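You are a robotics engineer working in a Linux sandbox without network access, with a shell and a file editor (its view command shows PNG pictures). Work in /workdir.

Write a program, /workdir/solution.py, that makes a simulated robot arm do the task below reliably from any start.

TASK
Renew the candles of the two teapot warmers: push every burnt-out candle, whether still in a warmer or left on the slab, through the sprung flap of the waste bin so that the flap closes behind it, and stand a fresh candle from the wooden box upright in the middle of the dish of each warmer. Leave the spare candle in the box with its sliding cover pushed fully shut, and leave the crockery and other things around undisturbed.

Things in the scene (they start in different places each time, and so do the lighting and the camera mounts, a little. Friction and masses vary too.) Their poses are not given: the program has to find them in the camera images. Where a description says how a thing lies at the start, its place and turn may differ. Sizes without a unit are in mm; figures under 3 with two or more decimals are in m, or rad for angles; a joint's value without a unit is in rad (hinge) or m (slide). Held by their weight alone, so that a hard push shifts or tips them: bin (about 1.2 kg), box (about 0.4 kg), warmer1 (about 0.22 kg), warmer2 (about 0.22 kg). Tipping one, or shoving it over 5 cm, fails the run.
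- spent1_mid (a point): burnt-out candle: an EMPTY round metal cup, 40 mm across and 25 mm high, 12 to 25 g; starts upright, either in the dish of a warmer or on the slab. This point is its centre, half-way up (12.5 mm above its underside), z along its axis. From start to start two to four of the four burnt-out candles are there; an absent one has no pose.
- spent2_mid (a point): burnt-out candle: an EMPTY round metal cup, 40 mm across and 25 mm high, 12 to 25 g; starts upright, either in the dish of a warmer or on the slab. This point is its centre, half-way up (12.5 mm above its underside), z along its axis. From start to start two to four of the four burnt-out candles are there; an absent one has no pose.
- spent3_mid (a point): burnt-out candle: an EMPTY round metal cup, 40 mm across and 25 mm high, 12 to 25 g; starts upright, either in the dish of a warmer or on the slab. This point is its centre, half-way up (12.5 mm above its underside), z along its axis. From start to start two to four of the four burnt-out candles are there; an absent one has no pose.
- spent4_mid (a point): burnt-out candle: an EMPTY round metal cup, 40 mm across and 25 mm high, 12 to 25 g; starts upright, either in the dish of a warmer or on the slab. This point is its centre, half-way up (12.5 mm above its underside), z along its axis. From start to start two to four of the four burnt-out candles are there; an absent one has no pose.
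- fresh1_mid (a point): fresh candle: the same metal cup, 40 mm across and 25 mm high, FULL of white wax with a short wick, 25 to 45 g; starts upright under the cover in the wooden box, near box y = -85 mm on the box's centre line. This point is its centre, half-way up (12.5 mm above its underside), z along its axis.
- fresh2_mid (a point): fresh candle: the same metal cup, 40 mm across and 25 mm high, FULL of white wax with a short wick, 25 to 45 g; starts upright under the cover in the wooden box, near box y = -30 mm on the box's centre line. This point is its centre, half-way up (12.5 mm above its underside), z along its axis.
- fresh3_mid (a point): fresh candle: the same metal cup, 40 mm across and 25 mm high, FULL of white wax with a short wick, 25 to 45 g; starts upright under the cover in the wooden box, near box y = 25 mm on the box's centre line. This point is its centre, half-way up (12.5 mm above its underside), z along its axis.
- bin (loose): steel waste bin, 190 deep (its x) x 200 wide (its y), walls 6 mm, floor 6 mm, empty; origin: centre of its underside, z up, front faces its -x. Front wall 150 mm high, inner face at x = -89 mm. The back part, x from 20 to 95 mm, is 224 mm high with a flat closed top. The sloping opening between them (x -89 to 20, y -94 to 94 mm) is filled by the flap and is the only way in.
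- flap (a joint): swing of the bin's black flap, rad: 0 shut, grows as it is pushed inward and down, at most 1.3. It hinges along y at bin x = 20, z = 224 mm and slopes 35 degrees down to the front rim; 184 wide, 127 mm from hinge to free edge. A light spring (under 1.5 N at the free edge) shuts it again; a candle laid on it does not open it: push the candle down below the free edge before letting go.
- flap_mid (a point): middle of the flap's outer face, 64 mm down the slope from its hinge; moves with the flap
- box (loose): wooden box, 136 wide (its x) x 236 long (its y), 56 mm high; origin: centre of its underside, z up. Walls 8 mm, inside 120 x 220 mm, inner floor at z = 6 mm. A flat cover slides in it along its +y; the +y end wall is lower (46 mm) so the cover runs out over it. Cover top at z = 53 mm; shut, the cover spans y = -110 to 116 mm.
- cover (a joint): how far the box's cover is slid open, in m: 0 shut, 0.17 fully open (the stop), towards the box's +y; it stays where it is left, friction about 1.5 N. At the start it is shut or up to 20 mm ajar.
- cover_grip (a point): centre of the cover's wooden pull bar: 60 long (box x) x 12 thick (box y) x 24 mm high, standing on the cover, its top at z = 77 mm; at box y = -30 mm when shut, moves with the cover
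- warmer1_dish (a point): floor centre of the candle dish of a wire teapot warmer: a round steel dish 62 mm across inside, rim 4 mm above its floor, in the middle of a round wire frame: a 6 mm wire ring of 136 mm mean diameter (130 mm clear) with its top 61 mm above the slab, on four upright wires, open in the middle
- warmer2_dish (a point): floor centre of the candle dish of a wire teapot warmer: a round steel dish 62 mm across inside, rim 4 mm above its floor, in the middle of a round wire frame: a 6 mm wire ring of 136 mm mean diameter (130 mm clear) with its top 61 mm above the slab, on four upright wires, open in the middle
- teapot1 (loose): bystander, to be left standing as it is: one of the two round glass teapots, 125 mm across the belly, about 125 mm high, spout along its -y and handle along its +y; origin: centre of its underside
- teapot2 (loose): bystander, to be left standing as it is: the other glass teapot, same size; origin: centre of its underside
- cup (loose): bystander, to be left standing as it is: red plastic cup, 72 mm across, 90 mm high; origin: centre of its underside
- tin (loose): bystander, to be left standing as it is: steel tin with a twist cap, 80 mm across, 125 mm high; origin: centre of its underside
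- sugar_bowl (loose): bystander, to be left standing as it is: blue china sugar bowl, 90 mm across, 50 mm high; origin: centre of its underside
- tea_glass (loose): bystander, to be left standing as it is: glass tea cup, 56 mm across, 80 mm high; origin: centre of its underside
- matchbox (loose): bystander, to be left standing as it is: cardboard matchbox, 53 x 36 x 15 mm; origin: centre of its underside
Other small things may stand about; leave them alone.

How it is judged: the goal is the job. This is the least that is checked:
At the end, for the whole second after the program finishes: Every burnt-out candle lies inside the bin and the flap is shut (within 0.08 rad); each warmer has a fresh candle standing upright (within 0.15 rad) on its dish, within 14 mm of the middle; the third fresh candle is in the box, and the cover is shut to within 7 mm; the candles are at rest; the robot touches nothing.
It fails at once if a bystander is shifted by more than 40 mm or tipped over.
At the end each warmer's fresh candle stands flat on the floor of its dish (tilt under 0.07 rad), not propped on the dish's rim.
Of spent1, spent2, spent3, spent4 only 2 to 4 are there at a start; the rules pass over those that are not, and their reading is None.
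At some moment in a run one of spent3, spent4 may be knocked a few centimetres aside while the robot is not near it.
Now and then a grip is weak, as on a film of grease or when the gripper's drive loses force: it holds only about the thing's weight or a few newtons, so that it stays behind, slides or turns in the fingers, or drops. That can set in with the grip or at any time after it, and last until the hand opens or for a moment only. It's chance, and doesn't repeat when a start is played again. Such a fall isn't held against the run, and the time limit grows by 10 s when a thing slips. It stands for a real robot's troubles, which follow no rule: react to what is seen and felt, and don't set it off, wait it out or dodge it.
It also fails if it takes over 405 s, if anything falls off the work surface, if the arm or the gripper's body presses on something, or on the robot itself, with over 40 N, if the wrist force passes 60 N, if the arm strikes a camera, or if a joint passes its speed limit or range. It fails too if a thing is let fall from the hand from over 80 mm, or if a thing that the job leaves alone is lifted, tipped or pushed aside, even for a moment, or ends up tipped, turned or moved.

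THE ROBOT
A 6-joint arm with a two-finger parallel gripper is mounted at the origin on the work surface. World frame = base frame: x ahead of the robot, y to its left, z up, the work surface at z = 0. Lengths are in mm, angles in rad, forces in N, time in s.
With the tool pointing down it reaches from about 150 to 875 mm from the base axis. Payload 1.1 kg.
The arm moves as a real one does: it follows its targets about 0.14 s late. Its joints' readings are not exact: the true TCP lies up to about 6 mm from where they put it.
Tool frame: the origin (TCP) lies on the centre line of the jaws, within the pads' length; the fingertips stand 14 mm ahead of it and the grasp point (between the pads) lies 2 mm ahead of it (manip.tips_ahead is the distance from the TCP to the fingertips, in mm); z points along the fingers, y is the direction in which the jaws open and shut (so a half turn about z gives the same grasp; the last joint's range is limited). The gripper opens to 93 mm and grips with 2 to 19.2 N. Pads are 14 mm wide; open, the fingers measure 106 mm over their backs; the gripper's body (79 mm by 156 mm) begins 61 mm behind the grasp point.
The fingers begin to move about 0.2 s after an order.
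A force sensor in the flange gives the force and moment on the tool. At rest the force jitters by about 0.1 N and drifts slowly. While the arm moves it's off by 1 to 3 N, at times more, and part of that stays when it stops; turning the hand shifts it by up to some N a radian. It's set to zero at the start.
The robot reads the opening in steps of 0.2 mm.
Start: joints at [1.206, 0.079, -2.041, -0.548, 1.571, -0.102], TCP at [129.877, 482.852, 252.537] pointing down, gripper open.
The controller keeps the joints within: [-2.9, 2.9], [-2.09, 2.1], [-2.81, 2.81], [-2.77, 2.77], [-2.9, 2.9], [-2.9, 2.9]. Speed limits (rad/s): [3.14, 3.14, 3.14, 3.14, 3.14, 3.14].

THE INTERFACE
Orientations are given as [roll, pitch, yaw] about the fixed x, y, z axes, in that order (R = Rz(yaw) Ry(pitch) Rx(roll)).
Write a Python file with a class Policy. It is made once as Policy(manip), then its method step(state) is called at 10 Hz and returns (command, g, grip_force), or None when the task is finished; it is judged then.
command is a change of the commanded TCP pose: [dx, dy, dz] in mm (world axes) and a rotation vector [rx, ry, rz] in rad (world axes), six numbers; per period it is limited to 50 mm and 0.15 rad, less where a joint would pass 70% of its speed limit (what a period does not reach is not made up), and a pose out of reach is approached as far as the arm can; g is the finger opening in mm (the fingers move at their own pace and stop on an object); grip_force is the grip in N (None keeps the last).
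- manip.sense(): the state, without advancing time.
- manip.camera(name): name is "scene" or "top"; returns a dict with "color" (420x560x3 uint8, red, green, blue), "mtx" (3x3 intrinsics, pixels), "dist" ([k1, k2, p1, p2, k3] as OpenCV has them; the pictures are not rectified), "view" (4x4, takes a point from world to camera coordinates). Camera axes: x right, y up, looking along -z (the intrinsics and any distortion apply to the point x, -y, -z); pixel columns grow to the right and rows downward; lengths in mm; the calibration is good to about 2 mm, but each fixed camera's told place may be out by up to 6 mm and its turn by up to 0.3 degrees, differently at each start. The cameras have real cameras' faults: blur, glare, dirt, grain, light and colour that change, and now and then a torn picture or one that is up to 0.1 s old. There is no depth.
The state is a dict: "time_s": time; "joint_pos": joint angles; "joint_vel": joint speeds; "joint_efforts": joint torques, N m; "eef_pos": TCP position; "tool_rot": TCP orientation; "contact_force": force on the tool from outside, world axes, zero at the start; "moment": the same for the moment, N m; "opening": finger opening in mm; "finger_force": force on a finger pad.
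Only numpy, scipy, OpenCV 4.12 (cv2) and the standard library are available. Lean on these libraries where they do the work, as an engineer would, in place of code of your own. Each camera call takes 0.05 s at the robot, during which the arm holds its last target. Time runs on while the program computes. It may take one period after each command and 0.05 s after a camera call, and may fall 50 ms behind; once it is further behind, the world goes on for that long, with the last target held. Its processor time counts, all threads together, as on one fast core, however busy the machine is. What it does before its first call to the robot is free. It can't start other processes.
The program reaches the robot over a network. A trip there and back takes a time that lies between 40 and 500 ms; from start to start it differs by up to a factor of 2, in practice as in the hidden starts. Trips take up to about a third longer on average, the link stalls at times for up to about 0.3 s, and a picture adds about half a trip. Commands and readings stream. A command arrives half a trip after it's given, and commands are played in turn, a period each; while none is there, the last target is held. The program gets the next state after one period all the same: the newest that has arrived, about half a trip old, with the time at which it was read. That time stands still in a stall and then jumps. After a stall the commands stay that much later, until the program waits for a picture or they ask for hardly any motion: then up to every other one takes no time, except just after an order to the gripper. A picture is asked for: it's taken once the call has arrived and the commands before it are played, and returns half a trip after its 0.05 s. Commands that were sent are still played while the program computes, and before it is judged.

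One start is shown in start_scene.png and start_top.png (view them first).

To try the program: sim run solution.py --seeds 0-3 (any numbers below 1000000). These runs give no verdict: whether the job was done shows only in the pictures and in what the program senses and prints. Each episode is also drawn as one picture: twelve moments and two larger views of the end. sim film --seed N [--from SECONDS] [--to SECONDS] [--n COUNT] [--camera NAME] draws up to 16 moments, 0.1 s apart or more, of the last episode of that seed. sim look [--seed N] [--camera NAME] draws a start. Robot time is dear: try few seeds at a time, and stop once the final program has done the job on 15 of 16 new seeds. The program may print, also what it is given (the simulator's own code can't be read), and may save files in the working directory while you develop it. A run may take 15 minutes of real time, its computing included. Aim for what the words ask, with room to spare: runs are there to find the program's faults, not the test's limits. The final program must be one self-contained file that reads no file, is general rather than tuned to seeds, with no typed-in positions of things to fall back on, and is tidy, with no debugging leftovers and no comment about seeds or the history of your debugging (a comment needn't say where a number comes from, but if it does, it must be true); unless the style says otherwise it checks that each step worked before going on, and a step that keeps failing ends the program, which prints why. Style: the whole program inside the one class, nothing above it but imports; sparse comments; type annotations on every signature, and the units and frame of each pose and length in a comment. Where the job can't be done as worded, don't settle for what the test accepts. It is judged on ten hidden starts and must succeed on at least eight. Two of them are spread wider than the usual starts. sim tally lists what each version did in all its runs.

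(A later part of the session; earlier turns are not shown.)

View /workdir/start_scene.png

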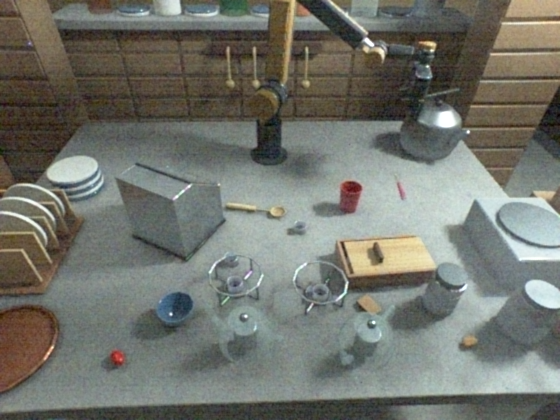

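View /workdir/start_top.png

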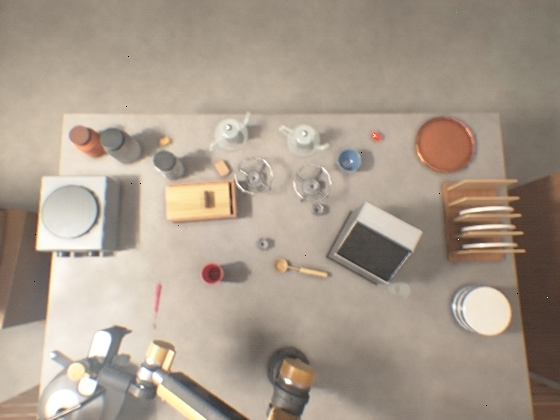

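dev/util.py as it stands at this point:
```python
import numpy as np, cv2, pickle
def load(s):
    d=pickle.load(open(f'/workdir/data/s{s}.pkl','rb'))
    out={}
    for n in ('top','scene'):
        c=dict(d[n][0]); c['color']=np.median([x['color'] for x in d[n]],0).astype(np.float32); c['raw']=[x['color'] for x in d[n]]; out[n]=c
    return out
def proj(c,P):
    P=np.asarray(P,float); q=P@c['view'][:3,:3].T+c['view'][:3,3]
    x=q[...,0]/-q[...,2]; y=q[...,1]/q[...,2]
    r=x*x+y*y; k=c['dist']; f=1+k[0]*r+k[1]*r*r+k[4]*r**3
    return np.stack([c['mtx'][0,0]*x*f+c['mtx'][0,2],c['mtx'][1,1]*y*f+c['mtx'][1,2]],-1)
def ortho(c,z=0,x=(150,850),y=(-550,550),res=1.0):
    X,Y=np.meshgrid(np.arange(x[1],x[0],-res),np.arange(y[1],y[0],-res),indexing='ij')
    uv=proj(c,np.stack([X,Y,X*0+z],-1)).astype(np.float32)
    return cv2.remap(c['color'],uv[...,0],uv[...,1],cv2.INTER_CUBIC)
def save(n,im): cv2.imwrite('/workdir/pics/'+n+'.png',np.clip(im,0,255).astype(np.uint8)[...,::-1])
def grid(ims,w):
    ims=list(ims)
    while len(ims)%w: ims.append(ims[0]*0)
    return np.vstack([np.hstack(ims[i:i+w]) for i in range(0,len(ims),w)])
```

```bash
cd /workdir; cat > solution.py <<'E'
from collections import Counter
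from operator import itemgetter
from typing import Any, Generator, Optional

import cv2
import numpy as np
from scipy import ndimage, spatial
from scipy.spatial.transform import Rotation


class Policy:
    """Bins the burnt-out candles and stands a fresh one in each warmer.

    Lengths are in mm, angles in rad, forces in N, speeds in mm/s. Positions are in the world frame
    (x, y of the robot's base, z above the slab) unless a comment names another frame.
    A pose is world [x, y, yaw]. A model is rows of [point, unit tangent] in its thing's own frame.
    """

    CELL = 2.0  # pitch of the plan-view grid
    RING_Z, DISH_Z, BOX_FLOOR_Z, COVER_Z = 58.0, 4.0, 6.0, 53.0
    CAP_HEIGHT = 235.0  # orange wrist cap above the TCP
    SAG = 0.007  # droop of the TCP per mm of reach
    PARK = (215.0, 60.0, 270.0)  # TCP position that leaves both cameras a clear view
    CRUISE_Z = 270.0  # TCP height at which a held candle clears the bin
    GRIP_HEIGHT = 25.0  # TCP above the underside of a held candle
    GRIP_FORCE, PRESS_FORCE = 15.0, 17.0
    TRIES = 5

    def __init__(self, manip: Any) -> None:
        self.manip = manip
        self.script = self.run()
        self.state: dict = {}
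        self.pos, self.rot = np.zeros(3), Rotation.identity()  # commanded TCP, as the robot reads it
        self.yaw, self.tilt = 0.0, 0.0  # tool heading, and lean about the jaws' axis
        self.jaws = 93.0
        self.droop = 0.0  # robot's z reading less the true height, at zero reach
        self.warp = {"top": np.zeros((3, 2)), "scene": np.zeros((3, 2))}  # affine xy correction of each camera
        self.grid = np.stack(np.meshgrid(np.arange(930, 170, -self.CELL), np.arange(570, -570, -self.CELL),
                                         indexing="ij"), -1)
        self.first: list = []  # [top, scene] views before anything was moved
        self.views: list = []  # the latest [top, scene] views
        self.bin, self.box, self.warmers = np.zeros(3), np.zeros(3), []  # poses
        self.slide = 0.0  # how far the cover is open, along box y
        self.wall = -110.0  # box y of the inner face that the cover shuts against
        self.bystanders: list = []  # (xy, radius, height)
        self.litter = np.zeros(self.grid.shape[:2])  # distance to the nearest small coloured thing
        self.attempts: Counter = Counter()

    def step(self, state: dict) -> Optional[tuple]:
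        if not self.state:
            self.pos, self.rot = np.array(state["eef_pos"]), Rotation.from_euler("xyz", state["tool_rot"])
            self.yaw = state["tool_rot"][2]
        self.state = state
        try:
            return next(self.script), self.jaws, self.GRIP_FORCE
        except StopIteration:
            return None
        except RuntimeError as error:
            print(f"Stopped: {error}")
            return None

    # The job

    def run(self) -> Generator:
        yield from self.look(6)
        self.first = self.views
        self.survey()
        yield from self.calibrate()
        self.survey()
        yield from self.clear_spent()
        yield from self.fit_fresh()
        yield from self.shut_cover()
        print("Done: burnt-out candles binned, both warmers renewed, cover shut.")

    def attempt(self, what: str) -> None:
        self.attempts[what] += 1
        if self.attempts[what] > self.TRIES:
            raise RuntimeError(f"could not {what} in {self.TRIES} tries")

    def clear_spent(self) -> Generator:
        binned, left = 0, 0
        while True:
            yield from self.look()
            if self.flap_disturbed():
                self.attempt("clear the flap")
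                self.jaws = 0.0
                yield from self.push_through_flap()
                continue
            candles = self.find_spent()
            if len(candles) < left:
                candles = self.find_strays(candles)[:left - len(candles)] + candles
            left = len(candles)
            if not candles:
                return
            self.attempt(f"bin burnt-out candle {binned + 1}")
            if (yield from self.pick(candles[0], candles[1:])) and (yield from self.push_through_flap()):
                binned, left = binned + 1, left - 1

    def fit_fresh(self) -> Generator:
        while True:
            placed = [self.fresh_in(warmer) for warmer in self.warmers]
            todo = [w for w, c in zip(self.warmers, placed) if c is None or np.linalg.norm(c["xy"] - w[:2]) > 7]
            if not todo:
                return
            stock = self.find_stock()
            if self.slide < 115:
                self.attempt("open the cover")
                yield from self.slide_cover(130 - self.slide)
            else:
                self.attempt(f"renew warmer {3 - len(todo)}")
                if not stock:
                    raise RuntimeError("no fresh candle seen in the box")
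                if (yield from self.pick(stock[0], stock[1:])):
                    yield from self.put(todo[0][:2], self.DISH_Z, [])
            yield from self.look()
            self.track_box()

    def shut_cover(self) -> Generator:
        while self.slide > 3:
            self.attempt("shut the cover")
            yield from self.slide_cover(-self.slide - 3)
            yield from self.look()
            self.track_box()

    # Skills

    def look(self, count: int = 4) -> Generator:
        yield from self.travel(self.PARK, 0.0)
        yield from self.settle()
        self.views = [self.picture("top", count), self.picture("scene", count - 1)]

    def calibrate(self) -> Generator:
        """Feels the height of the cover, then ties both cameras to the arm by sighting the hand."""
        self.jaws = 0.0
        spot = self.place(self.box, [(0, 45, self.COVER_Z + self.manip.tips_ahead)])[0]
        self.droop = -self.SAG * np.hypot(*spot[:2]) + 2
        yield from self.travel(spot + [0, 0, 40], 0.0)
        yield from self.move(spot + [0, 0, 7], speed=80)
        if not (yield from self.creep(15, 2.5)):
            raise RuntimeError("did not feel the cover of the box")
        self.droop = self.state["eef_pos"][2] - spot[2] - self.SAG * np.hypot(*spot[:2])
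        yield from self.move(spot + [0, 0, 45], speed=100)
        self.jaws = 93.0
        posts = [spot[:2], np.mean(self.warmers, 0)[:2], self.place(self.bin, [(-220, 130, 0)])[0, :2]]
        sightings = {"top": [], "scene": []}
        for xy in posts:
            while self.gap(xy, self.bin, 95, 100) < 115:
                xy = xy + 0.05 * (xy - self.bin[:2])
            yield from self.travel((*xy, 125 if self.clearance(self.hand((*xy, 125), 0, 0, 93)) > 25 else 170), 0.0)
            yield from self.wait_jaws()
            yield from self.settle()
            for name, found in sightings.items():
                shift = self.sight_hand(self.picture(name, 2))
                if shift is not None:
                    found.append(np.r_[self.basis(xy), shift])
        for name, found in sightings.items():
            if not found:
                raise RuntimeError(f"the {name} camera did not see the hand")
            rows = np.r_[found, [[0, 0.4, 0, 0, 0], [0, 0, 0.4, 0, 0]]]
            self.warp[name] = np.linalg.lstsq(rows[:, :3], rows[:, 3:], rcond=None)[0]

    def pick(self, candle: dict, others: list) -> Generator:
        """Returns whether the candle came up with the hand."""
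        at = np.r_[candle["xy"], candle["z"] + self.GRIP_HEIGHT]
        yaw, tilt, self.jaws = self.plan_grasp(at, others, candle["axis"])
        rim = self.manip.tips_ahead + (0 if candle["axis"] is None else 15)  # TCP lift that puts the tips at its top
        yield from self.travel(at + [0, 0, 110], yaw, tilt)
        yield from self.move(at + [0, 0, rim + 3], speed=110)
        blocked = yield from self.creep(8, 4)
        if blocked or (yield from self.creep(rim - 5, 9, settle=False)):
            yield from self.move(at + [0, 0, 110], speed=120)
            return False
        self.jaws = 0.0
        yield from self.wait_jaws()
        yield from self.move(at + [0, 0, 85], speed=110)
        return self.holding()

    def push_through_flap(self) -> Generator:
        """Returns whether a candle was let go inside the bin."""
        above, inside = self.place(self.bin, [(-42, 0, self.CRUISE_Z), (-42, 0, 92)])  # TCP in the bin's frame
        loaded = self.holding()
        yield from self.travel(above, self.bin[2], careful=loaded)
        if loaded and not self.holding():
            return False
        yield from self.settle()
        rest = self.state["contact_force"]
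        for command in self.move(inside, speed=55):
            yield command
            if np.linalg.norm(self.state["contact_force"] - rest) > 15:
                yield from self.move(above, speed=120)
                raise RuntimeError("the hand was blocked on its way into the bin")
        yield from self.settle()
        loaded = self.holding()
        if loaded:
            self.jaws = 62.0
            yield from self.wait_jaws()
        yield from self.move(above, speed=130)
        return loaded

    def put(self, xy: np.ndarray, floor: float, others: list) -> Generator:
        at = np.r_[xy, floor + self.GRIP_HEIGHT]
        yaw, _, _ = self.plan_grasp(at, others, None, (self.tilt,))
        yield from self.travel(at + [0, 0, 80], yaw, self.tilt, careful=True)
        if not self.holding():
            return
        yield from self.move(at + [0, 0, 8], speed=70)
        if (yield from self.creep(11, 5)):
            yield from self.move(self.tcp() + [0, 0, 0.5])
        self.jaws = 54.0
        yield from self.wait_jaws()
        yield from self.move(at + [0, 0, 80], speed=90)

    def slide_cover(self, distance: float) -> Generator:
        """Moves the cover along box y. Pressing on it keeps the light box from sliding along with it."""
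        start, ahead = self.place(self.box, [(0, self.slide + y, self.COVER_Z + self.manip.tips_ahead) for y in (-68, -67)])
        self.jaws = 0.0
        yield from self.travel(start + [0, 0, 50], self.box[2])
        yield from self.wait_jaws()
        yield from self.move(start + [0, 0, 3], speed=80)
        rest = yield from self.settle()
        if not (yield from self.creep(8, 2.5, settle=False)):
            raise RuntimeError("did not feel the cover of the box")
        done, slope = 0.0, self.robot(ahead) - self.robot(start)
        for tick in range(300):
            press = self.state["contact_force"][2] - rest[2]
            stride = min(abs(distance) - done, 3.0, 0.5 + 0.15 * (abs(distance) - done)) if tick > 7 else 0.0
            done += stride
            lift = np.clip(0.008 * (press - self.PRESS_FORCE), -0.15, 0.3)
            yield self.command(self.pos + np.sign(distance) * stride * slope + [0, 0, lift], self.rot)
            if done >= abs(distance):
                break
        yield from self.move(self.world(self.pos) + [0, 0, 55], speed=80)

    def plan_grasp(self, at: np.ndarray, others: list, axis: Optional[float], tilts: tuple = (0.0, 0.45)) -> tuple:
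        """Yaw, tilt and opening with the most room round the hand. axis is the heading of a candle on its side."""
        bearing, options = np.arctan2(at[1], at[0]), []
        for yaw in bearing + np.arange(-24, 25) * 0.1:
            askew = 0.0 if axis is None else abs(np.sin(yaw - axis))
            for tilt in tilts:
                for jaws in (66.0, 54.0):
                    room = self.clearance(self.hand(at, yaw, tilt, jaws), others)
                    merit = min(room, 6) + min(room, 25) / 3 + jaws / 4 - 12 * tilt - 12 * askew - 0.5 * abs(yaw - self.yaw)
                    options.append((merit, room, yaw, tilt, jaws))
        _, room, *grasp = max(options)
        if room < 0:
            raise RuntimeError(f"no room for the hand at {np.round(at[:2])}")
        return tuple(grasp)

    def hand(self, at: Any, yaw: float, tilt: float, jaws: float) -> np.ndarray:
        """World points on the underside of the fingers, the body and the wrist camera."""
        fingers = [(x, side * (jaws / 2 + y), z) for x in (-7, 7) for side in (-1, 1)
                   for y, z in ((0, 14), (7, 14), (9, -20), (13, -58))]  # tool frame
        body = [(x, y, -59) for x in (-23, 23) for y in range(-70, 71, 20)] + [(x, y, -59) for x in (-10, 10) for y in (-78, 78)]
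        camera = [(-57, y, -72) for y in (-22, 0, 22)]
        return self.attitude(yaw, tilt).apply(fingers + body + camera) + at

    def clearance(self, points: np.ndarray, candles: Any = ()) -> float:
        """Least distance from the points to anything that stands on the slab."""
        xy, z = points[:, :2], points[:, 2]
        cover, bar = (np.r_[self.place(self.box, [(0, y + self.slide, 0)])[0, :2], self.box[2]] for y in (3, -30))
        rows, cols = np.clip(self.cell(xy), 0, np.array(self.litter.shape) - 1).T
        things = [(self.gap(xy, self.bin, 97, 102), np.interp(self.local(self.bin, xy)[:, 0], (-105, 5), (150, 224))),
                  (np.abs(self.gap(xy, self.box, 64, 114)) - 4, 56), (self.gap(xy, cover, 60, 113), self.COVER_Z),
                  (self.gap(xy, bar, 30, 6), 77), (self.litter[rows, cols] + 2, 20)]
        things += [(np.abs(np.linalg.norm(xy - w[:2], axis=1) - 68) - 3, 61) for w in self.warmers]
        rounds = self.bystanders + [(c["xy"], 21, c["z"] + 40) for c in candles]
        things += [(np.linalg.norm(xy - centre, axis=1) - radius, height) for centre, radius, height in rounds]
        return min(np.maximum(beside, 2 * (z - height)).min() for beside, height in things)

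    # Motion

    @staticmethod
    def attitude(yaw: float, tilt: float) -> Rotation:
        return Rotation.from_euler("xyz", [np.pi, tilt, yaw])

    def robot(self, point: Any) -> np.ndarray:
        """The robot's reading for a world point."""
        return np.add(point, [0, 0, self.droop + self.SAG * np.hypot(point[0], point[1])])

    def world(self, reading: np.ndarray) -> np.ndarray:
        return 2 * reading - self.robot(reading)

    def tcp(self) -> np.ndarray:
        return self.world(self.state["eef_pos"])

    def holding(self) -> bool:
        return self.jaws == 0 and self.state["opening"] > 18

    def command(self, pos: np.ndarray, rot: Rotation) -> np.ndarray:
        change = np.r_[pos - self.pos, (rot * self.rot.inv()).as_rotvec()]
        self.pos, self.rot = pos, rot
        return change

    def move(self, goal: Any, yaw: Optional[float] = None, tilt: Optional[float] = None, speed: float = 250.0) -> Generator:
        """Straight, smoothly started and stopped move of the TCP at the given mean speed."""
        start = np.r_[self.pos, self.yaw, self.tilt]
        change = np.r_[self.robot(goal), self.yaw if yaw is None else yaw, self.tilt if tilt is None else tilt] - start
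        swing = np.arctan2(goal[1], goal[0]) - np.arctan2(start[1], start[0])
        turn = max(abs(swing), abs(swing - change[3]), np.linalg.norm(change[3:]))
        ticks = int(np.ceil(10 * max(np.linalg.norm(change[:3]) / speed, turn / 0.9, 0.3)))
        for part in np.arange(1, ticks + 1) / ticks:
            *pos, self.yaw, self.tilt = start + change * part * part * (3 - 2 * part)
            yield self.command(np.array(pos), self.attitude(self.yaw, self.tilt))

    def travel(self, goal: Any, yaw: float, tilt: float = 0.0, careful: bool = False) -> Generator:
        """Goes up, across and down, no higher than the way needs. If careful, stops when the candle is lost."""
        here, bearing = self.world(self.pos), np.arctan2(goal[1], goal[0])
        yaw = bearing + (yaw - bearing + np.pi) % (2 * np.pi) - np.pi
        way = np.linspace([*here[:2], self.yaw], [*goal[:2], yaw], 30)
        for level in np.arange(min(here[2], goal[2]), self.CRUISE_Z + 20, 20):
            swept = np.vstack([self.hand((x, y, level - 11), turn, 0, 66) for x, y, turn in way])
            if self.clearance(swept) > 20:
                break
        legs = [((*here[:2], level), None, None)] if level > here[2] + 1 else []
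        legs += [((*goal[:2], max(level, goal[2])), yaw, tilt)]
        legs += [(goal, None, None)] if level > goal[2] + 1 else []
        for leg in legs:
            yield from self.move(*leg, speed=170 if careful else 250)
            if careful and not self.holding():
                return

    def settle(self) -> Generator:
        """Waits for the arm to stop, takes its reading as the commanded pose and returns the force at rest."""
        since = self.state["time_s"]
        for _ in range(30):
            yield np.zeros(6)
            arrived = np.linalg.norm(self.state["eef_pos"] - self.pos) < 2.5 and self.state["time_s"] > since + 0.5
            if arrived and np.abs(self.state["joint_vel"]).max() < 0.012:
                break
        self.pos, self.rot = np.array(self.state["eef_pos"]), Rotation.from_euler("xyz", self.state["tool_rot"])
        return self.state["contact_force"]

    def creep(self, depth: float, speed: float, settle: bool = True) -> Generator:
        """Goes down slowly, as the arm is stiff and its readings come late. Returns whether it met something."""
        end = self.pos - [0, 0, depth]
        if settle:
            yield from self.settle()
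        rest = self.state["contact_force"][2]
        while self.pos[2] > end[2] + 1e-6:
            yield self.command(np.r_[end[:2], max(end[2], self.pos[2] - speed / 10)], self.rot)
            if self.state["contact_force"][2] - rest > 3.5:
                return True
        return False

    def wait_jaws(self) -> Generator:
        for _ in range(40):
            gripping = self.jaws == 0 and self.state["finger_force"] > 0.6 * self.GRIP_FORCE
            if gripping or abs(self.state["opening"] - self.jaws) < 2:
                return
            yield np.zeros(6)

    # Geometry

    @staticmethod
    def raised(xy: np.ndarray, z: float) -> np.ndarray:
        return np.concatenate([xy, np.full(xy.shape[:-1] + (1,), z)], -1)

    @staticmethod
    def place(poses: Any, points: Any) -> np.ndarray:
        """From a thing's frame to the world, for one pose or a row of poses."""
        poses, (x, y, z) = np.asarray(poses, float)[..., None, :], np.asarray(points, float).T
        c, s = np.cos(poses[..., 2]), np.sin(poses[..., 2])
        return np.stack([poses[..., 0] + c * x - s * y, poses[..., 1] + s * x + c * y, z + 0 * c], -1)

    @staticmethod
    def local(pose: np.ndarray, xy: np.ndarray) -> np.ndarray:
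        c, s = np.cos(pose[2]), np.sin(pose[2])
        return (xy - pose[:2]) @ np.array([[c, -s], [s, c]])

    def gap(self, xy: np.ndarray, pose: np.ndarray, half_x: float, half_y: float) -> np.ndarray:
        """Signed distance to a rectangle."""
        beyond = np.abs(self.local(pose, xy)) - [half_x, half_y]
        return np.linalg.norm(np.maximum(beyond, 0), axis=-1) + np.minimum(beyond.max(-1), 0)

    def cell(self, xy: np.ndarray) -> np.ndarray:
        return np.round((self.grid[0, 0] - xy) / self.CELL).astype(int)

    def around(self, xy: np.ndarray) -> np.ndarray:
        return np.linalg.norm(self.grid - xy[:2], axis=-1)

    def circle(self, radius: float, z: float, sides: int = 24) -> np.ndarray:
        turn = np.linspace(0, 2 * np.pi, sides + 1)
        return self.raised(radius * np.c_[np.cos(turn), np.sin(turn)], z)

    @staticmethod
    def trace(lines: list, pitch: float) -> np.ndarray:
        """Model made of polylines."""
        rows = []
        for line in map(np.array, lines):
            for a, b in zip(line, line[1:]):
                length = np.linalg.norm(b - a)
                n = max(1, round(length / pitch))
                rows += [[a + (b - a) * (i + 0.5) / n, (b - a) / length] for i in range(n)]
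        return np.array(rows)

    def facing(self, view: dict, model: np.ndarray, pose: np.ndarray) -> np.ndarray:
        """The part of a convex thing's model that the camera can see."""
        eye = np.r_[self.local(pose, view["eye"][:2]), view["eye"][2]]
        faces = spatial.ConvexHull(model[:, 0]).equations
        nearer = model[:, 0] + 0.02 * (eye - model[:, 0])
        return model[(nearer @ faces[:, :3].T + faces[:, 3]).max(1) > 0.5]

    def outline(self, view: dict, xy: np.ndarray, floor: float, axis: Optional[float] = None) -> np.ndarray:
        """Model of a candle's silhouette, standing or lying with its axis at the given heading."""
        rims = np.r_[self.circle(20.5, -12.5)[1:], self.circle(20.5, 12.5)[1:]]
        if axis is not None:
            rims = Rotation.from_euler("yz", [np.pi / 2, axis]).apply(rims)
        rims[:, 2] += floor - rims[:, 2].min()
        hull = spatial.ConvexHull(self.project(view, rims + [*xy, 0])).vertices
        return self.trace([rims[np.r_[hull, hull[0]]]], 5)

    # Pictures

    def picture(self, name: str, count: int) -> dict:
        """Median of a few frames, which drops torn ones, with the feature images made from it."""
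        shots = [self.manip.camera(name) for _ in range(count)]
        rgb = np.median([shot["color"] for shot in shots], axis=0).astype(np.float32)
        grey, neighbours = rgb.mean(2), np.uint8([[1, 1, 1], [1, 0, 1], [1, 1, 1]])
        stuck = (cv2.erode(grey, neighbours) - grey > 45) | (grey - cv2.dilate(grey, neighbours) > 60)
        rgb[stuck] = cv2.medianBlur(rgb, 3)[stuck]
        view = dict(shots[0], name=name, color=rgb, grey=rgb.mean(2), eye=np.linalg.inv(shots[0]["view"])[:3, 3])
        logs = np.log(cv2.GaussianBlur(rgb, (0, 0), 0.8) + 10)
        slab = self.sample(view, logs, self.raised(self.grid[::8, ::8], 0))
        logs -= logs.mean(2, keepdims=True) + np.median(slab - slab.mean(2, keepdims=True), (0, 1))
        red, green, blue = np.moveaxis(logs, -1, 0)
        view["chroma"] = np.linalg.norm(logs, axis=2)
        view["wood"] = np.clip((red - blue) / 0.6, 0, 1) * np.clip((0.8 - red + green) / 0.2, 0, 1)
        view["edge"], view["coarse"] = self.tensor(view["grey"], 0.8), self.tensor(view["grey"] * 3, 2.2)
        view["tint"], view["ridge"] = self.tensor(view["wood"] * 100, 0.6), self.hessian(view["grey"], 1.1)
        return view

    @staticmethod
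    def tensor(image: np.ndarray, sigma: float) -> np.ndarray:
        gx, gy = (ndimage.gaussian_filter(image, sigma, order=order) for order in ((0, 1), (1, 0)))
        return np.dstack([gx * gx, gx * gy, gy * gy])

    @staticmethod
    def hessian(image: np.ndarray, sigma: float) -> np.ndarray:
        return np.dstack([ndimage.gaussian_filter(image, sigma, order=order) for order in ((0, 2), (1, 1), (2, 0))])

    @staticmethod
    def basis(xy: np.ndarray) -> np.ndarray:
        return np.insert((xy - [500, 0]) / 200, 0, 1, axis=-1)

    def project(self, view: dict, points: np.ndarray) -> np.ndarray:
        """World points to pixels."""
        points = np.array(points, float)
        points[..., :2] += self.basis(points[..., :2]) @ self.warp[view["name"]]
        seen = points @ view["view"][:3, :3].T + view["view"][:3, 3]
        xy = seen[..., :2] / seen[..., 2:] * [-1, 1]
        r2 = (xy ** 2).sum(-1, keepdims=True)
        k1, k2, _, _, k3 = view["dist"]
        return xy * (1 + r2 * (k1 + r2 * (k2 + r2 * k3))) * view["mtx"].diagonal()[:2] + view["mtx"][:2, 2]

    def sample(self, view: dict, image: np.ndarray, points: np.ndarray) -> np.ndarray:
        pixels = self.project(view, points).astype(np.float32)
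        return cv2.remap(image, pixels, None, cv2.INTER_CUBIC, borderMode=cv2.BORDER_REPLICATE)

    def plan(self, view: dict, image: np.ndarray, z: float) -> np.ndarray:
        """The image laid on the grid, true for things at height z."""
        return self.sample(view, image, self.raised(self.grid, z))

    def shifted(self, image: np.ndarray, offset: np.ndarray) -> np.ndarray:
        """Plan image whose cells hold the value found at the given xy offset from them."""
        matrix = np.float32([[1, 0, offset[1] / self.CELL], [0, 1, offset[0] / self.CELL]])
        return cv2.warpAffine(image, matrix, image.shape[::-1], borderMode=cv2.BORDER_REPLICATE)

    def peaks(self, score: np.ndarray, count: int, apart: float) -> list:
        score, found = score.copy(), []
        for _ in range(count):
            row, col = np.unravel_index(score.argmax(), score.shape)
            found.append((self.grid[row, col], float(score[row, col])))
            cv2.circle(score, (int(col), int(row)), int(apart / self.CELL), -1e9, -1)
        return found

    def support(self, cues: list, poses: np.ndarray) -> np.ndarray:
        """How well lines in the pictures follow the models at each pose. A cue is (view, feature, model)."""
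        scores = []
        for view, feature, model in cues:
            points = self.place(poses, model[:, 0])
            tangent = self.project(view, self.place(poses, model.sum(1))) - self.project(view, points)
            tx, ty = np.moveaxis(tangent / np.linalg.norm(tangent, axis=-1, keepdims=True), -1, 0)
            xx, xy, yy = np.moveaxis(self.sample(view, view[feature], points), -1, 0)
            across = xx * ty * ty - 2 * xy * tx * ty + yy * tx * tx
            across, along = np.abs([across, xx + yy - across]) ** (1 if feature == "ridge" else 0.5)
            scores.append(np.log((across + 3) / (along + 3)).mean(-1))
        return np.mean(scores, 0)

    @staticmethod
    def lattice(steps: Any, reach: int) -> np.ndarray:
        spans = [np.arange(-reach, reach + 1) * step if step else [0.0] for step in steps]
        return np.stack(np.meshgrid(*spans), -1).reshape(-1, 3)

    def fit(self, cues: list, pose: Any, steps: tuple, reach: int = 2, rounds: int = 4) -> tuple:
        """Best supported pose near the given one, and its support, by ever finer grid searches."""
        for level in range(rounds):
            trials = pose + self.lattice(steps, 2 if level else reach) / 2 ** level
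            scores = self.support(cues, trials)
            pose = trials[scores.argmax()]
        return pose, float(scores.max())

    def fit_solid(self, feature: str, model: np.ndarray, pose: np.ndarray, steps: tuple, reach: int, rounds: int) -> tuple:
        return self.fit([(view, feature, self.facing(view, model, pose)) for view in self.views], pose, steps, reach, rounds)

    def circle_votes(self, circles: list, wire: bool = False) -> np.ndarray:
        """Plan image of the evidence in both cameras for concentric (radius, height) circles."""
        total = 0
        for view in self.views:
            votes = 0
            for radius, z in circles:
                flat = self.plan(view, view["grey"], z)
                field = self.hessian(flat, 2.0) * 2 if wire else cv2.GaussianBlur(self.tensor(flat, 1.3), (0, 0), 1)
                xx, xy, yy = np.moveaxis(field, -1, 0)
                for s, c, _ in self.circle(1, 0)[:12].tolist():
                    across = xx * c * c + 2 * xy * c * s + yy * s * s
                    line = np.clip(np.log((np.abs(across) + 0.25) / (np.abs(xx + yy - across) + 0.25)) / 2, -1, 1.2)
                    votes += sum(self.shifted(line, side * radius * np.array([s, c])) for side in (-1, 1))
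            total += cv2.dilate(votes, np.ones((9, 7) if wire else (5, 5))) / (48 * len(circles))
        return cv2.GaussianBlur(total, (0, 0), 1.5)

    # Finding things

    def sight_hand(self, view: dict) -> Optional[np.ndarray]:
        """Where the camera puts the hand less where it is, in xy: by the wrist cap from above, else the fingers."""
        tcp = self.tcp()
        if view["name"] == "top":
            cap = self.trace([self.circle(20, tcp[2] + self.CAP_HEIGHT)], 5)
            pose, quality = self.fit([(view, "tint", cap)], [*tcp[:2], 0], (2, 2, 0), 11)
            return pose[:2] - tcp[:2] if quality > 0.4 else None
        ratio = (view["grey"] + 1) / (self.first[1]["grey"] + 1)
        dark = 1 - np.clip(ratio / np.median(ratio), 0, 1)
        trials, side = self.lattice((0.5, 0.5, 0), 50), self.state["opening"] / 2 + 3.3
        shades = []
        for x, heights in ((6, range(1, 9, 2)), (6, range(-7, 0, 2)), (0, range(8, 44, 3))):  # from the fingertips
            points = [(x, y, z - self.manip.tips_ahead) for y in (-side, side) for z in heights]
            shades.append(self.sample(view, dark, self.place(trials, points) + tcp).mean(1))
        score = shades[0] - shades[1] + shades[2]
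        return trials[score.argmax(), :2] if score.max() > 0.65 else None

    def survey(self) -> None:
        self.bin = self.find_bin()
        self.box, self.slide = self.find_box()
        self.warmers = self.find_warmers()
        self.bystanders = self.find_bystanders()
        coloured = (self.plan(self.views[0], self.views[0]["chroma"], 12) > 0.15) & (self.gap(self.grid, self.box, 68, 140) > 0)
        self.litter = ndimage.distance_transform_edt(~ndimage.binary_opening(coloured, iterations=2)) * self.CELL

    def blobs(self, image: np.ndarray, count: int) -> list:
        score = cv2.GaussianBlur(image, (0, 0), 40 / self.CELL)
        score[(self.around(np.zeros(2)) > 800) | (self.grid[..., 0] < self.PARK[0] + 70)] = -1e9
        return [xy for xy, _ in self.peaks(score, count, 200)]

    def find_bin(self) -> np.ndarray:
        profile = [(-95, 0), (95, 0), (95, 224), (20, 224), (-95, 148), (-95, 0)]  # bin x, z
        sides = [[(x, y, z) for x, z in profile] for y in (-100, 100)]
        model = self.trace(sides + [[(x, -100, z), (x, 100, z)] for x, z in profile[1:]], 10)
        starts = [np.r_[self.place([*xy, yaw], [(35, 0, 0)])[0, :2], yaw]
                  for xy in self.blobs(self.plan(self.views[0], -self.views[0]["grey"], 187), 3)
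                  for yaw in np.arange(-12, 12) * np.pi / 12]
        fits = sorted((self.fit_solid("coarse", model[::3], pose, (12, 12, 0), 4, 1) for pose in starts), key=itemgetter(1))
        fits = [self.fit_solid("coarse", model, pose, (6, 6, 0.06), 2, 2) for pose, _ in fits[-4:]]
        pose, quality = max((self.fit_solid("edge", model, pose, (3, 3, 0.02), 2, 4) for pose, _ in fits), key=itemgetter(1))
        if quality < 0.6:
            raise RuntimeError("the bin was not found")
        return pose

    def box_model(self) -> np.ndarray:
        walls = [[(x, 118, 0), (x, -118, 0), (x, -118, 56), (x, 118, 56), (x, 118, 0)] for x in (-68, 68)]
        return self.trace(walls + [[(-68, -118, z), (68, -118, z)] for z in (0, 56)], 8)

    def find_box(self) -> tuple:
        model, wood = self.box_model(), sum(self.plan(view, view["wood"], 45) for view in self.views)
        starts = [np.r_[xy, yaw] for xy in self.blobs(wood, 2) for yaw in np.arange(-18, 18) * np.pi / 18]
        fits = sorted((self.fit_solid("tint", model[::2], pose, (6, 6, 0), 4, 1) for pose in starts), key=itemgetter(1))
        options = []
        for start, _ in fits[-6:]:
            pose, quality = self.fit_solid("tint", model, start, (4, 4, 0.04), 2, 4)
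            slide, match = self.find_cover(pose, 28)
            options.append((pose, slide, quality + match))
        pose, slide, quality = max(options, key=itemgetter(2))
        if quality < 1.2:
            raise RuntimeError("the box was not found")
        return pose, slide

    def profile(self, box: np.ndarray, ys: np.ndarray, xs: Any, z: float) -> np.ndarray:
        """Log brightness along box y, averaged over box x and both cameras."""
        points = self.place(box, [(x, y, z) for y in ys for x in xs]).reshape(len(ys), -1, 3)
        return np.mean([np.log(np.maximum(self.sample(v, v["grey"], points), 0) + 10).mean(1) for v in self.views], 0)

    def find_cover(self, box: np.ndarray, most: float) -> tuple:
        """Rough slide of the cover, from its dark bar and its far end, and the quality of the match."""
        slides, across = np.arange(-8, most), range(-24, 25, 6)
        poses = self.raised(self.place(box, np.outer(slides, [0, 1, 0]))[:, :2], box[2])
        lines = self.trace([[(-55, 116, 52), (55, 116, 52)], [(-26, -24, 77), (26, -24, 77)]], 4)
        bar = self.profile(box, slides - 12, across, self.COVER_Z) - self.profile(box, slides - 30, across, 75)
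        score = 2 * np.minimum(bar, 0.4) + self.support([(v, f, lines) for v in self.views for f in ("edge", "tint")], poses)
        return float(slides[score.argmax()]), float(score.max())

    def track_box(self) -> None:
        """Follows the box, and measures the cover's slide between the brightness steps at the two sides of the gap."""
        self.box = self.fit_solid("tint", self.box_model(), self.box, (2, 2, 0.015), 4, 3)[0]
        rough, beside = self.find_cover(self.box, 178)[0], [-50, -44, -38, -32, 32, 38, 44]
        if rough > 40:
            ys = np.arange(-118, -98, 0.5)
            self.wall = ys[ndimage.gaussian_filter1d(self.profile(self.box, ys, beside, 56), 2, order=1).argmin()]
        ys = np.arange(-119, -101, 0.5) + rough
        edge = ys[ndimage.gaussian_filter1d(self.profile(self.box, ys, beside, self.COVER_Z), 2, order=1).argmax()]
        self.slide = float(edge - self.wall)

    def find_warmers(self) -> list:
        ring = self.circle(68, self.RING_Z, 12)
        legs = [[p * [1, 1, 0.85], p * [1, 1, 0.05], p * [0.55, 0.55, 0.05]] for p in ring[:12:3]]
        model, scene = self.trace([ring, *legs], 6), self.views[1]
        votes = self.circle_votes([(67, self.RING_Z)], wire=True)
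        votes[(self.gap(self.grid, self.box, 68, 118) < 55) | (self.gap(self.grid, self.bin, 95, 100) < 55)] = -1e9
        fits = []
        for xy, _ in self.peaks(votes, 6, 100):
            pose = self.fit([(scene, "ridge", self.trace([ring], 6))], [*xy, 0], (3, 3, 0), 6, 2)[0]
            pose = self.fit([(scene, "ridge", model)], pose, (0, 0, np.pi / 36), 9, 1)[0]
            fits.append(self.fit([(scene, "ridge", model)], pose, (2, 2, 0.04)))
        fits = sorted(fits, key=itemgetter(1))[-2:]
        if fits[0][1] < 0.52:
            raise RuntimeError("two warmers were not found")
        return [self.fit([(view, "ridge", model) for view in self.views], pose, (0.8, 0.8, 0.01), 2, 2)[0] for pose, _ in fits]

    def bare(self, margin: float) -> np.ndarray:
        """Plan mask of the slab away from the bin and the box."""
        return (self.gap(self.grid, self.box, 68, 118) > margin) & (self.gap(self.grid, self.bin, 95, 100) > margin)

    def find_bystanders(self) -> list:
        """The tall round things, by their rims: tin, cup, two teapots and the faint tea glass."""
        top, found = self.views[0], []
        free = self.bare(20) & np.all([self.around(warmer) > 90 for warmer in self.warmers], 0)
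        chroma = cv2.blur(self.plan(top, top["chroma"], 85), (21, 21))
        contrast = cv2.blur(self.plan(top, np.sqrt(top["edge"][..., 0] + top["edge"][..., 2]), 50), (35, 35))
        faint = contrast < np.median(contrast) + 2.5
        teapot = ([(29, 104), (10, 118)], chroma < 0.14, [(64, 85), (48, 110), (20, 128)])
        for circles, allowed, tiers in (([(38, 122)], chroma < 0.2, [(42, 126)]), ([(36, 90)], chroma > 0.2, [(37, 90)]),
                                        teapot, teapot, ([(27, 80)], faint & (chroma < 0.1), [(29, 80)])):
            xy, votes = self.peaks(np.where(free & allowed, self.circle_votes(circles), -1), 1, 1)[0]
            if votes > 0.35:
                found += [(xy, radius, height) for radius, height in tiers]
                free &= self.around(xy) > tiers[0][0] + 45
        return found

    def vacant(self) -> np.ndarray:
        """Plan mask of the places within reach where a candle could be."""
        free = self.bare(15) & (self.around(np.zeros(2)) < 840) & (self.grid[..., 0] > self.PARK[0] + 35)
        for xy, radius, height in self.bystanders:
            if height > 80:
                free &= self.around(xy) > radius + 15
        return free

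    def find_spent(self) -> list:
        """Upright burnt-out candles, known by the black wick stub. Each is its xy, floor z and axis (None: standing)."""
        top, scene = self.views
        grey = self.plan(top, cv2.GaussianBlur(top["grey"], (0, 0), 0.7), 7)
        wick = np.sort([self.shifted(grey, p) for p in self.circle(11, 0, 12)[1:]], 0)[:4].mean(0) - grey
        spot, found = [(top, "edge", self.trace([self.circle(6, 7, 12)], 3))], []
        free = self.vacant() & (cv2.blur(self.plan(top, top["chroma"], 15), (21, 21)) < 0.13)
        for warmer in self.warmers:
            free &= self.around(warmer) > 80
        for xy, depth in self.peaks(np.where(free, wick, 0), 14, 36):
            pose, roundness = self.fit(spot, [*xy, 0], (1, 1, 0), 2, 2)
            shapes = [self.fit([(v, "edge", self.outline(v, xy, 0))], pose, (1.5, 1.5, 0), 3, 1)[1] for v in self.views]
            if depth > 10 and roundness + sum(shapes) > 1.7:
                found.append({"xy": pose[:2], "z": 0.0, "axis": None})
        for warmer in self.warmers:
            xy, depth = self.peaks(np.where(self.around(warmer) < 16, wick, 0), 1, 1)[0]
            if depth > 9:
                found.append({"xy": self.fit(spot, [*xy, 0], (1, 1, 0), 2, 2)[0][:2], "z": self.DISH_Z, "axis": None})
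        return found

    def find_strays(self, known: list) -> list:
        return []

    def flap_disturbed(self) -> bool:
        """Whether the flap looks unlike it did at the start: ajar, or with a candle on it."""
        points = self.place(self.bin, [(x, y, 224 + 0.7 * (x - 20)) for x in range(-76, 5, 4) for y in range(-80, 81, 4)])
        now, then = (cv2.GaussianBlur(self.sample(v, v["grey"], points.reshape(21, 41, 3)), (0, 0), 2) + 20
                     for v in (self.views[0], self.first[0]))
        change = np.log(now / then)
        return bool(np.abs(change - np.median(change)).max() > 0.2)

    def wax_cues(self, floor: float) -> list:
        return [(view, "edge", self.trace([self.circle(19.5, floor + 25)], 5)) for view in self.views]

    def fresh_in(self, warmer: np.ndarray) -> Optional[dict]:
        pose, quality = self.fit(self.wax_cues(self.DISH_Z), warmer, (2, 2, 0), 9, 3)
        return {"xy": pose[:2], "z": self.DISH_Z, "axis": None} if quality > 0.75 else None

    def find_stock(self) -> list:
        """Upright fresh candles in the uncovered part of the box."""
        cues, found = self.wax_cues(self.BOX_FLOOR_Z), []
        spots = [(x, y, 0) for x in range(-39, 40, 3) for y in range(-94, int(self.slide) - 126, 3)]  # box frame
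        if not spots:
            return found
        poses = self.place(self.box, spots)
        scores = self.support(cues, poses)
        while scores.max() > 0.55:
            xy = self.fit(cues, poses[scores.argmax()], (1, 1, 0), 2, 2)[0][:2]
            found.append({"xy": xy, "z": self.BOX_FLOOR_Z, "axis": None})
            scores[np.linalg.norm(poses[:, :2] - xy, axis=1) < 38] = 0
        return found
E
cat > dev/dbg.py <<'E'
import sys; sys.path.insert(0,'/workdir')
import numpy as np, pickle, time, inspect
import solution
np.set_printoptions(precision=1,suppress=True,linewidth=200)
def short(r):
    if isinstance(r,dict) and 'xy' in r: return (r['xy'].round(1).tolist(),r['z'],r['axis'],*[r[k] for k in r if k not in('xy','z','axis')])
    if isinstance(r,(list,tuple)): return [short(a) for a in r]
    if isinstance(r,(np.ndarray,float,np.floating)): return np.round(r,2).tolist()
    return r
class Cam:
    def __init__(s,m,log): s.m=m; s.log=log; s.tips_ahead=m.tips_ahead
    def camera(s,n): c=s.m.camera(n); s.log.append(c); return c
class Policy(solution.Policy):
    def __init__(s,m):
        s.shots=[]; s.rec=[]; s.track=[]
        super().__init__(Cam(m,s.shots))
    def say(s,*a): print('%.1f'%s.state['time_s'],*a)
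    def picture(s,name,count):
        v=super().picture(name,count)
        s.rec.append(dict(name=name,t=s.state['time_s'],state=s.state,shots=s.shots[-count:],mem={k:pickle.loads(pickle.dumps(getattr(s,k))) for k in('warp','droop','bin','box','warmers','slide','wall','bystanders')}))
        return v
    def step(s,st):
        try: r=super().step(st)
        except Exception:
            import traceback; traceback.print_exc(file=sys.stdout); r=None
        s.track.append((st,s.pos.copy(),s.jaws))
        if r is None:
            f='data/run_%d.pkl'%time.time_ns(); print('saved',f); pickle.dump((s.rec,s.track),open(f,'wb'))
        return r
    def survey(s):
        super().survey(); s.say('survey',short([s.bin,s.box,s.slide,s.warmers]),[short(b) for b in s.bystanders if b[2] not in(110,128)],'droop %.1f'%s.droop)
    def track_box(s):
        super().track_box(); s.say('box',short([s.box,s.slide,s.wall]))
    def plan_grasp(s,at,others,*a):
        r=super().plan_grasp(at,others,*a); s.say('grasp',at,short(r),'room %.0f'%s.clearance(s.hand(at,*r),others)); return r
def wrap(n,quiet=False):
    f=getattr(solution.Policy,n)
    if inspect.isgeneratorfunction(f):
        def g(s,*a,**k):
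            r=yield from f(s,*a,**k); s.say(n,r,'open %.1f'%s.state['opening']); return r
    else:
        def g(s,*a,**k):
            r=f(s,*a,**k)
            if not quiet or r: s.say(n,short(r))
            return r
    setattr(Policy,n,g)
for n in('sight_hand','find_spent','pick','put','push_through_flap','slide_cover'): wrap(n)
for n in('flap_disturbed','find_strays','fresh_in','find_stock'):
    if hasattr(solution.Policy,n): wrap(n,True)
E
cat > dev/off.py <<'E'
import sys; sys.path.insert(0,'/workdir')
from util import *
import solution,time
np.set_printoptions(precision=1,suppress=True,linewidth=200)
class R:
    tips_ahead=14.
    def __init__(s,shots): s.d=shots; s.i=-1
    def camera(s,n): s.i+=1; return s.d[s.i%len(s.d)]
def view(P,n,shots): P.manip=R(shots); return P.picture(n,len(shots))
E
cd dev; cat > t9.py <<'E'
from off import *
ims=[]
for s in range(16):
    d=pickle.load(open(f'../data/s{s}.pkl','rb')); P=solution.Policy(None); P.views=P.first=[view(P,n,d[n]) for n in('top','scene')]
    t=time.time(); P.survey(); t1=time.time()
    ring=P.circle(68,58,12); m=P.trace([ring],6)
    sh=np.mean([P.fit([(P.views[0],'ridge',m)],w,(2,2,0),9)[0]-P.fit([(P.views[1],'ridge',m)],w,(1,1,0))[0] for w in P.warmers],0); P.warp['top'][0]=sh[:2]; P.survey()
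    t2=time.time(); c=P.find_spent(); t3=time.time()
    g=[]
    for i,a in enumerate(c):
        at=np.r_[a['xy'],a['z']+25]; o=c[:i]+c[i+1:]; r=P.plan_grasp(at,o,None); g.append((at,r,P.clearance(P.hand(at,*r),o)))
    print(s,'%.1f %.1f %.2f'%(t1-t,t3-t2,(time.time()-t3)/len(c)),len(c),[(np.round(a[1],1).tolist(),round(a[2])) for a in g])
    im=P.plan(P.views[0],P.views[0]['color'],60).copy(); im[P.litter==0]*=.7; px=lambda xy:tuple(int(a) for a in P.cell(xy)[::-1])
    for xy,r,h in P.bystanders: cv2.circle(im,px(xy),int(r/2),(0,0,255),1)
    for at,r,_ in g:
        for p in P.hand(at,*r): cv2.circle(im,px(p[:2]),1,(255,0,0),-1)
    ims.append(im[:,60:-60])
save('o0',grid(ims,4))
E
OMP_NUM_THREADS=1 python3 t9.py
```

View /workdir/pics/o0.png

```text
0 2.3 0.2 0.05 2 [([-0.0, 0.0, 66.0], 40), ([0.1, 0.0, 66.0], 20)]
1 2.4 0.2 0.06 4 [([-1.1, 0.0, 66.0], 20), ([0.0, 0.0, 66.0], 56), ([-1.1, 0.0, 66.0], 21), ([0.2, 0.0, 66.0], 21)]
2 2.2 0.2 0.05 3 [([-0.0, 0.0, 66.0], 35), ([1.0, 0.0, 66.0], 27), ([-0.2, 0.0, 66.0], 20)]
3 2.3 0.2 0.05 2 [([-0.0, 0.0, 66.0], 40), ([0.0, 0.0, 66.0], 19)]
4 2.2 0.2 0.05 2 [([-0.0, 0.0, 66.0], 40), ([0.6, 0.0, 66.0], 20)]
5 2.3 0.2 0.05 3 [([0.0, 0.0, 66.0], 35), ([1.6, 0.0, 66.0], 21), ([-1.4, 0.0, 66.0], 21)]
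6 2.6 0.2 0.05 4 [([-1.0, 0.0, 66.0], 27), ([-0.0, 0.0, 66.0], 27), ([1.1, 0.0, 66.0], 20), ([-1.3, 0.0, 66.0], 22)]
7 2.5 0.2 0.06 4 [([0.0, 0.0, 66.0], 48), ([0.3, 0.0, 66.0], 28), ([0.2, 0.0, 66.0], 20), ([1.5, 0.0, 66.0], 21)]
8 2.6 0.2 0.05 3 [([0.0, 0.0, 66.0], 26), ([0.0, 0.0, 66.0], 30), ([-1.2, 0.0, 66.0], 20)]
9 2.6 0.2 0.05 4 [([-0.0, 0.0, 66.0], 50), ([0.3, 0.0, 66.0], 23), ([-1.0, 0.0, 66.0], 22), ([-0.4, 0.0, 66.0], 20)]
10 2.4 0.2 0.05 3 [([0.0, 0.0, 66.0], 26), ([-0.3, 0.0, 66.0], 20), ([-1.5, 0.0, 66.0], 21)]
11 2.5 0.2 0.05 3 [([-0.3, 0.0, 66.0], 26), ([-0.5, 0.0, 66.0], 21), ([-0.8, 0.0, 66.0], 22)]
12 2.5 0.2 0.05 4 [([-0.0, 0.0, 66.0], 56), ([0.0, 0.0, 66.0], 56), ([1.2, 0.0, 66.0], 21), ([-1.1, 0.0, 66.0], 21)]
13 2.3 0.2 0.05 4 [([0.6, 0.0, 66.0], 29), ([0.6, 0.0, 66.0], 27), ([-0.9, 0.0, 66.0], 21), ([-1.5, 0.0, 66.0], 22)]
14 2.4 0.2 0.05 2 [([-0.0, 0.0, 66.0], 35), ([0.0, 0.0, 66.0], 17)]
15 2.4 0.2 0.05 3 [([1.0, 0.0, 66.0], 26), ([-0.0, 0.0, 66.0], 24), ([-0.6, 0.0, 66.0], 21)]
```

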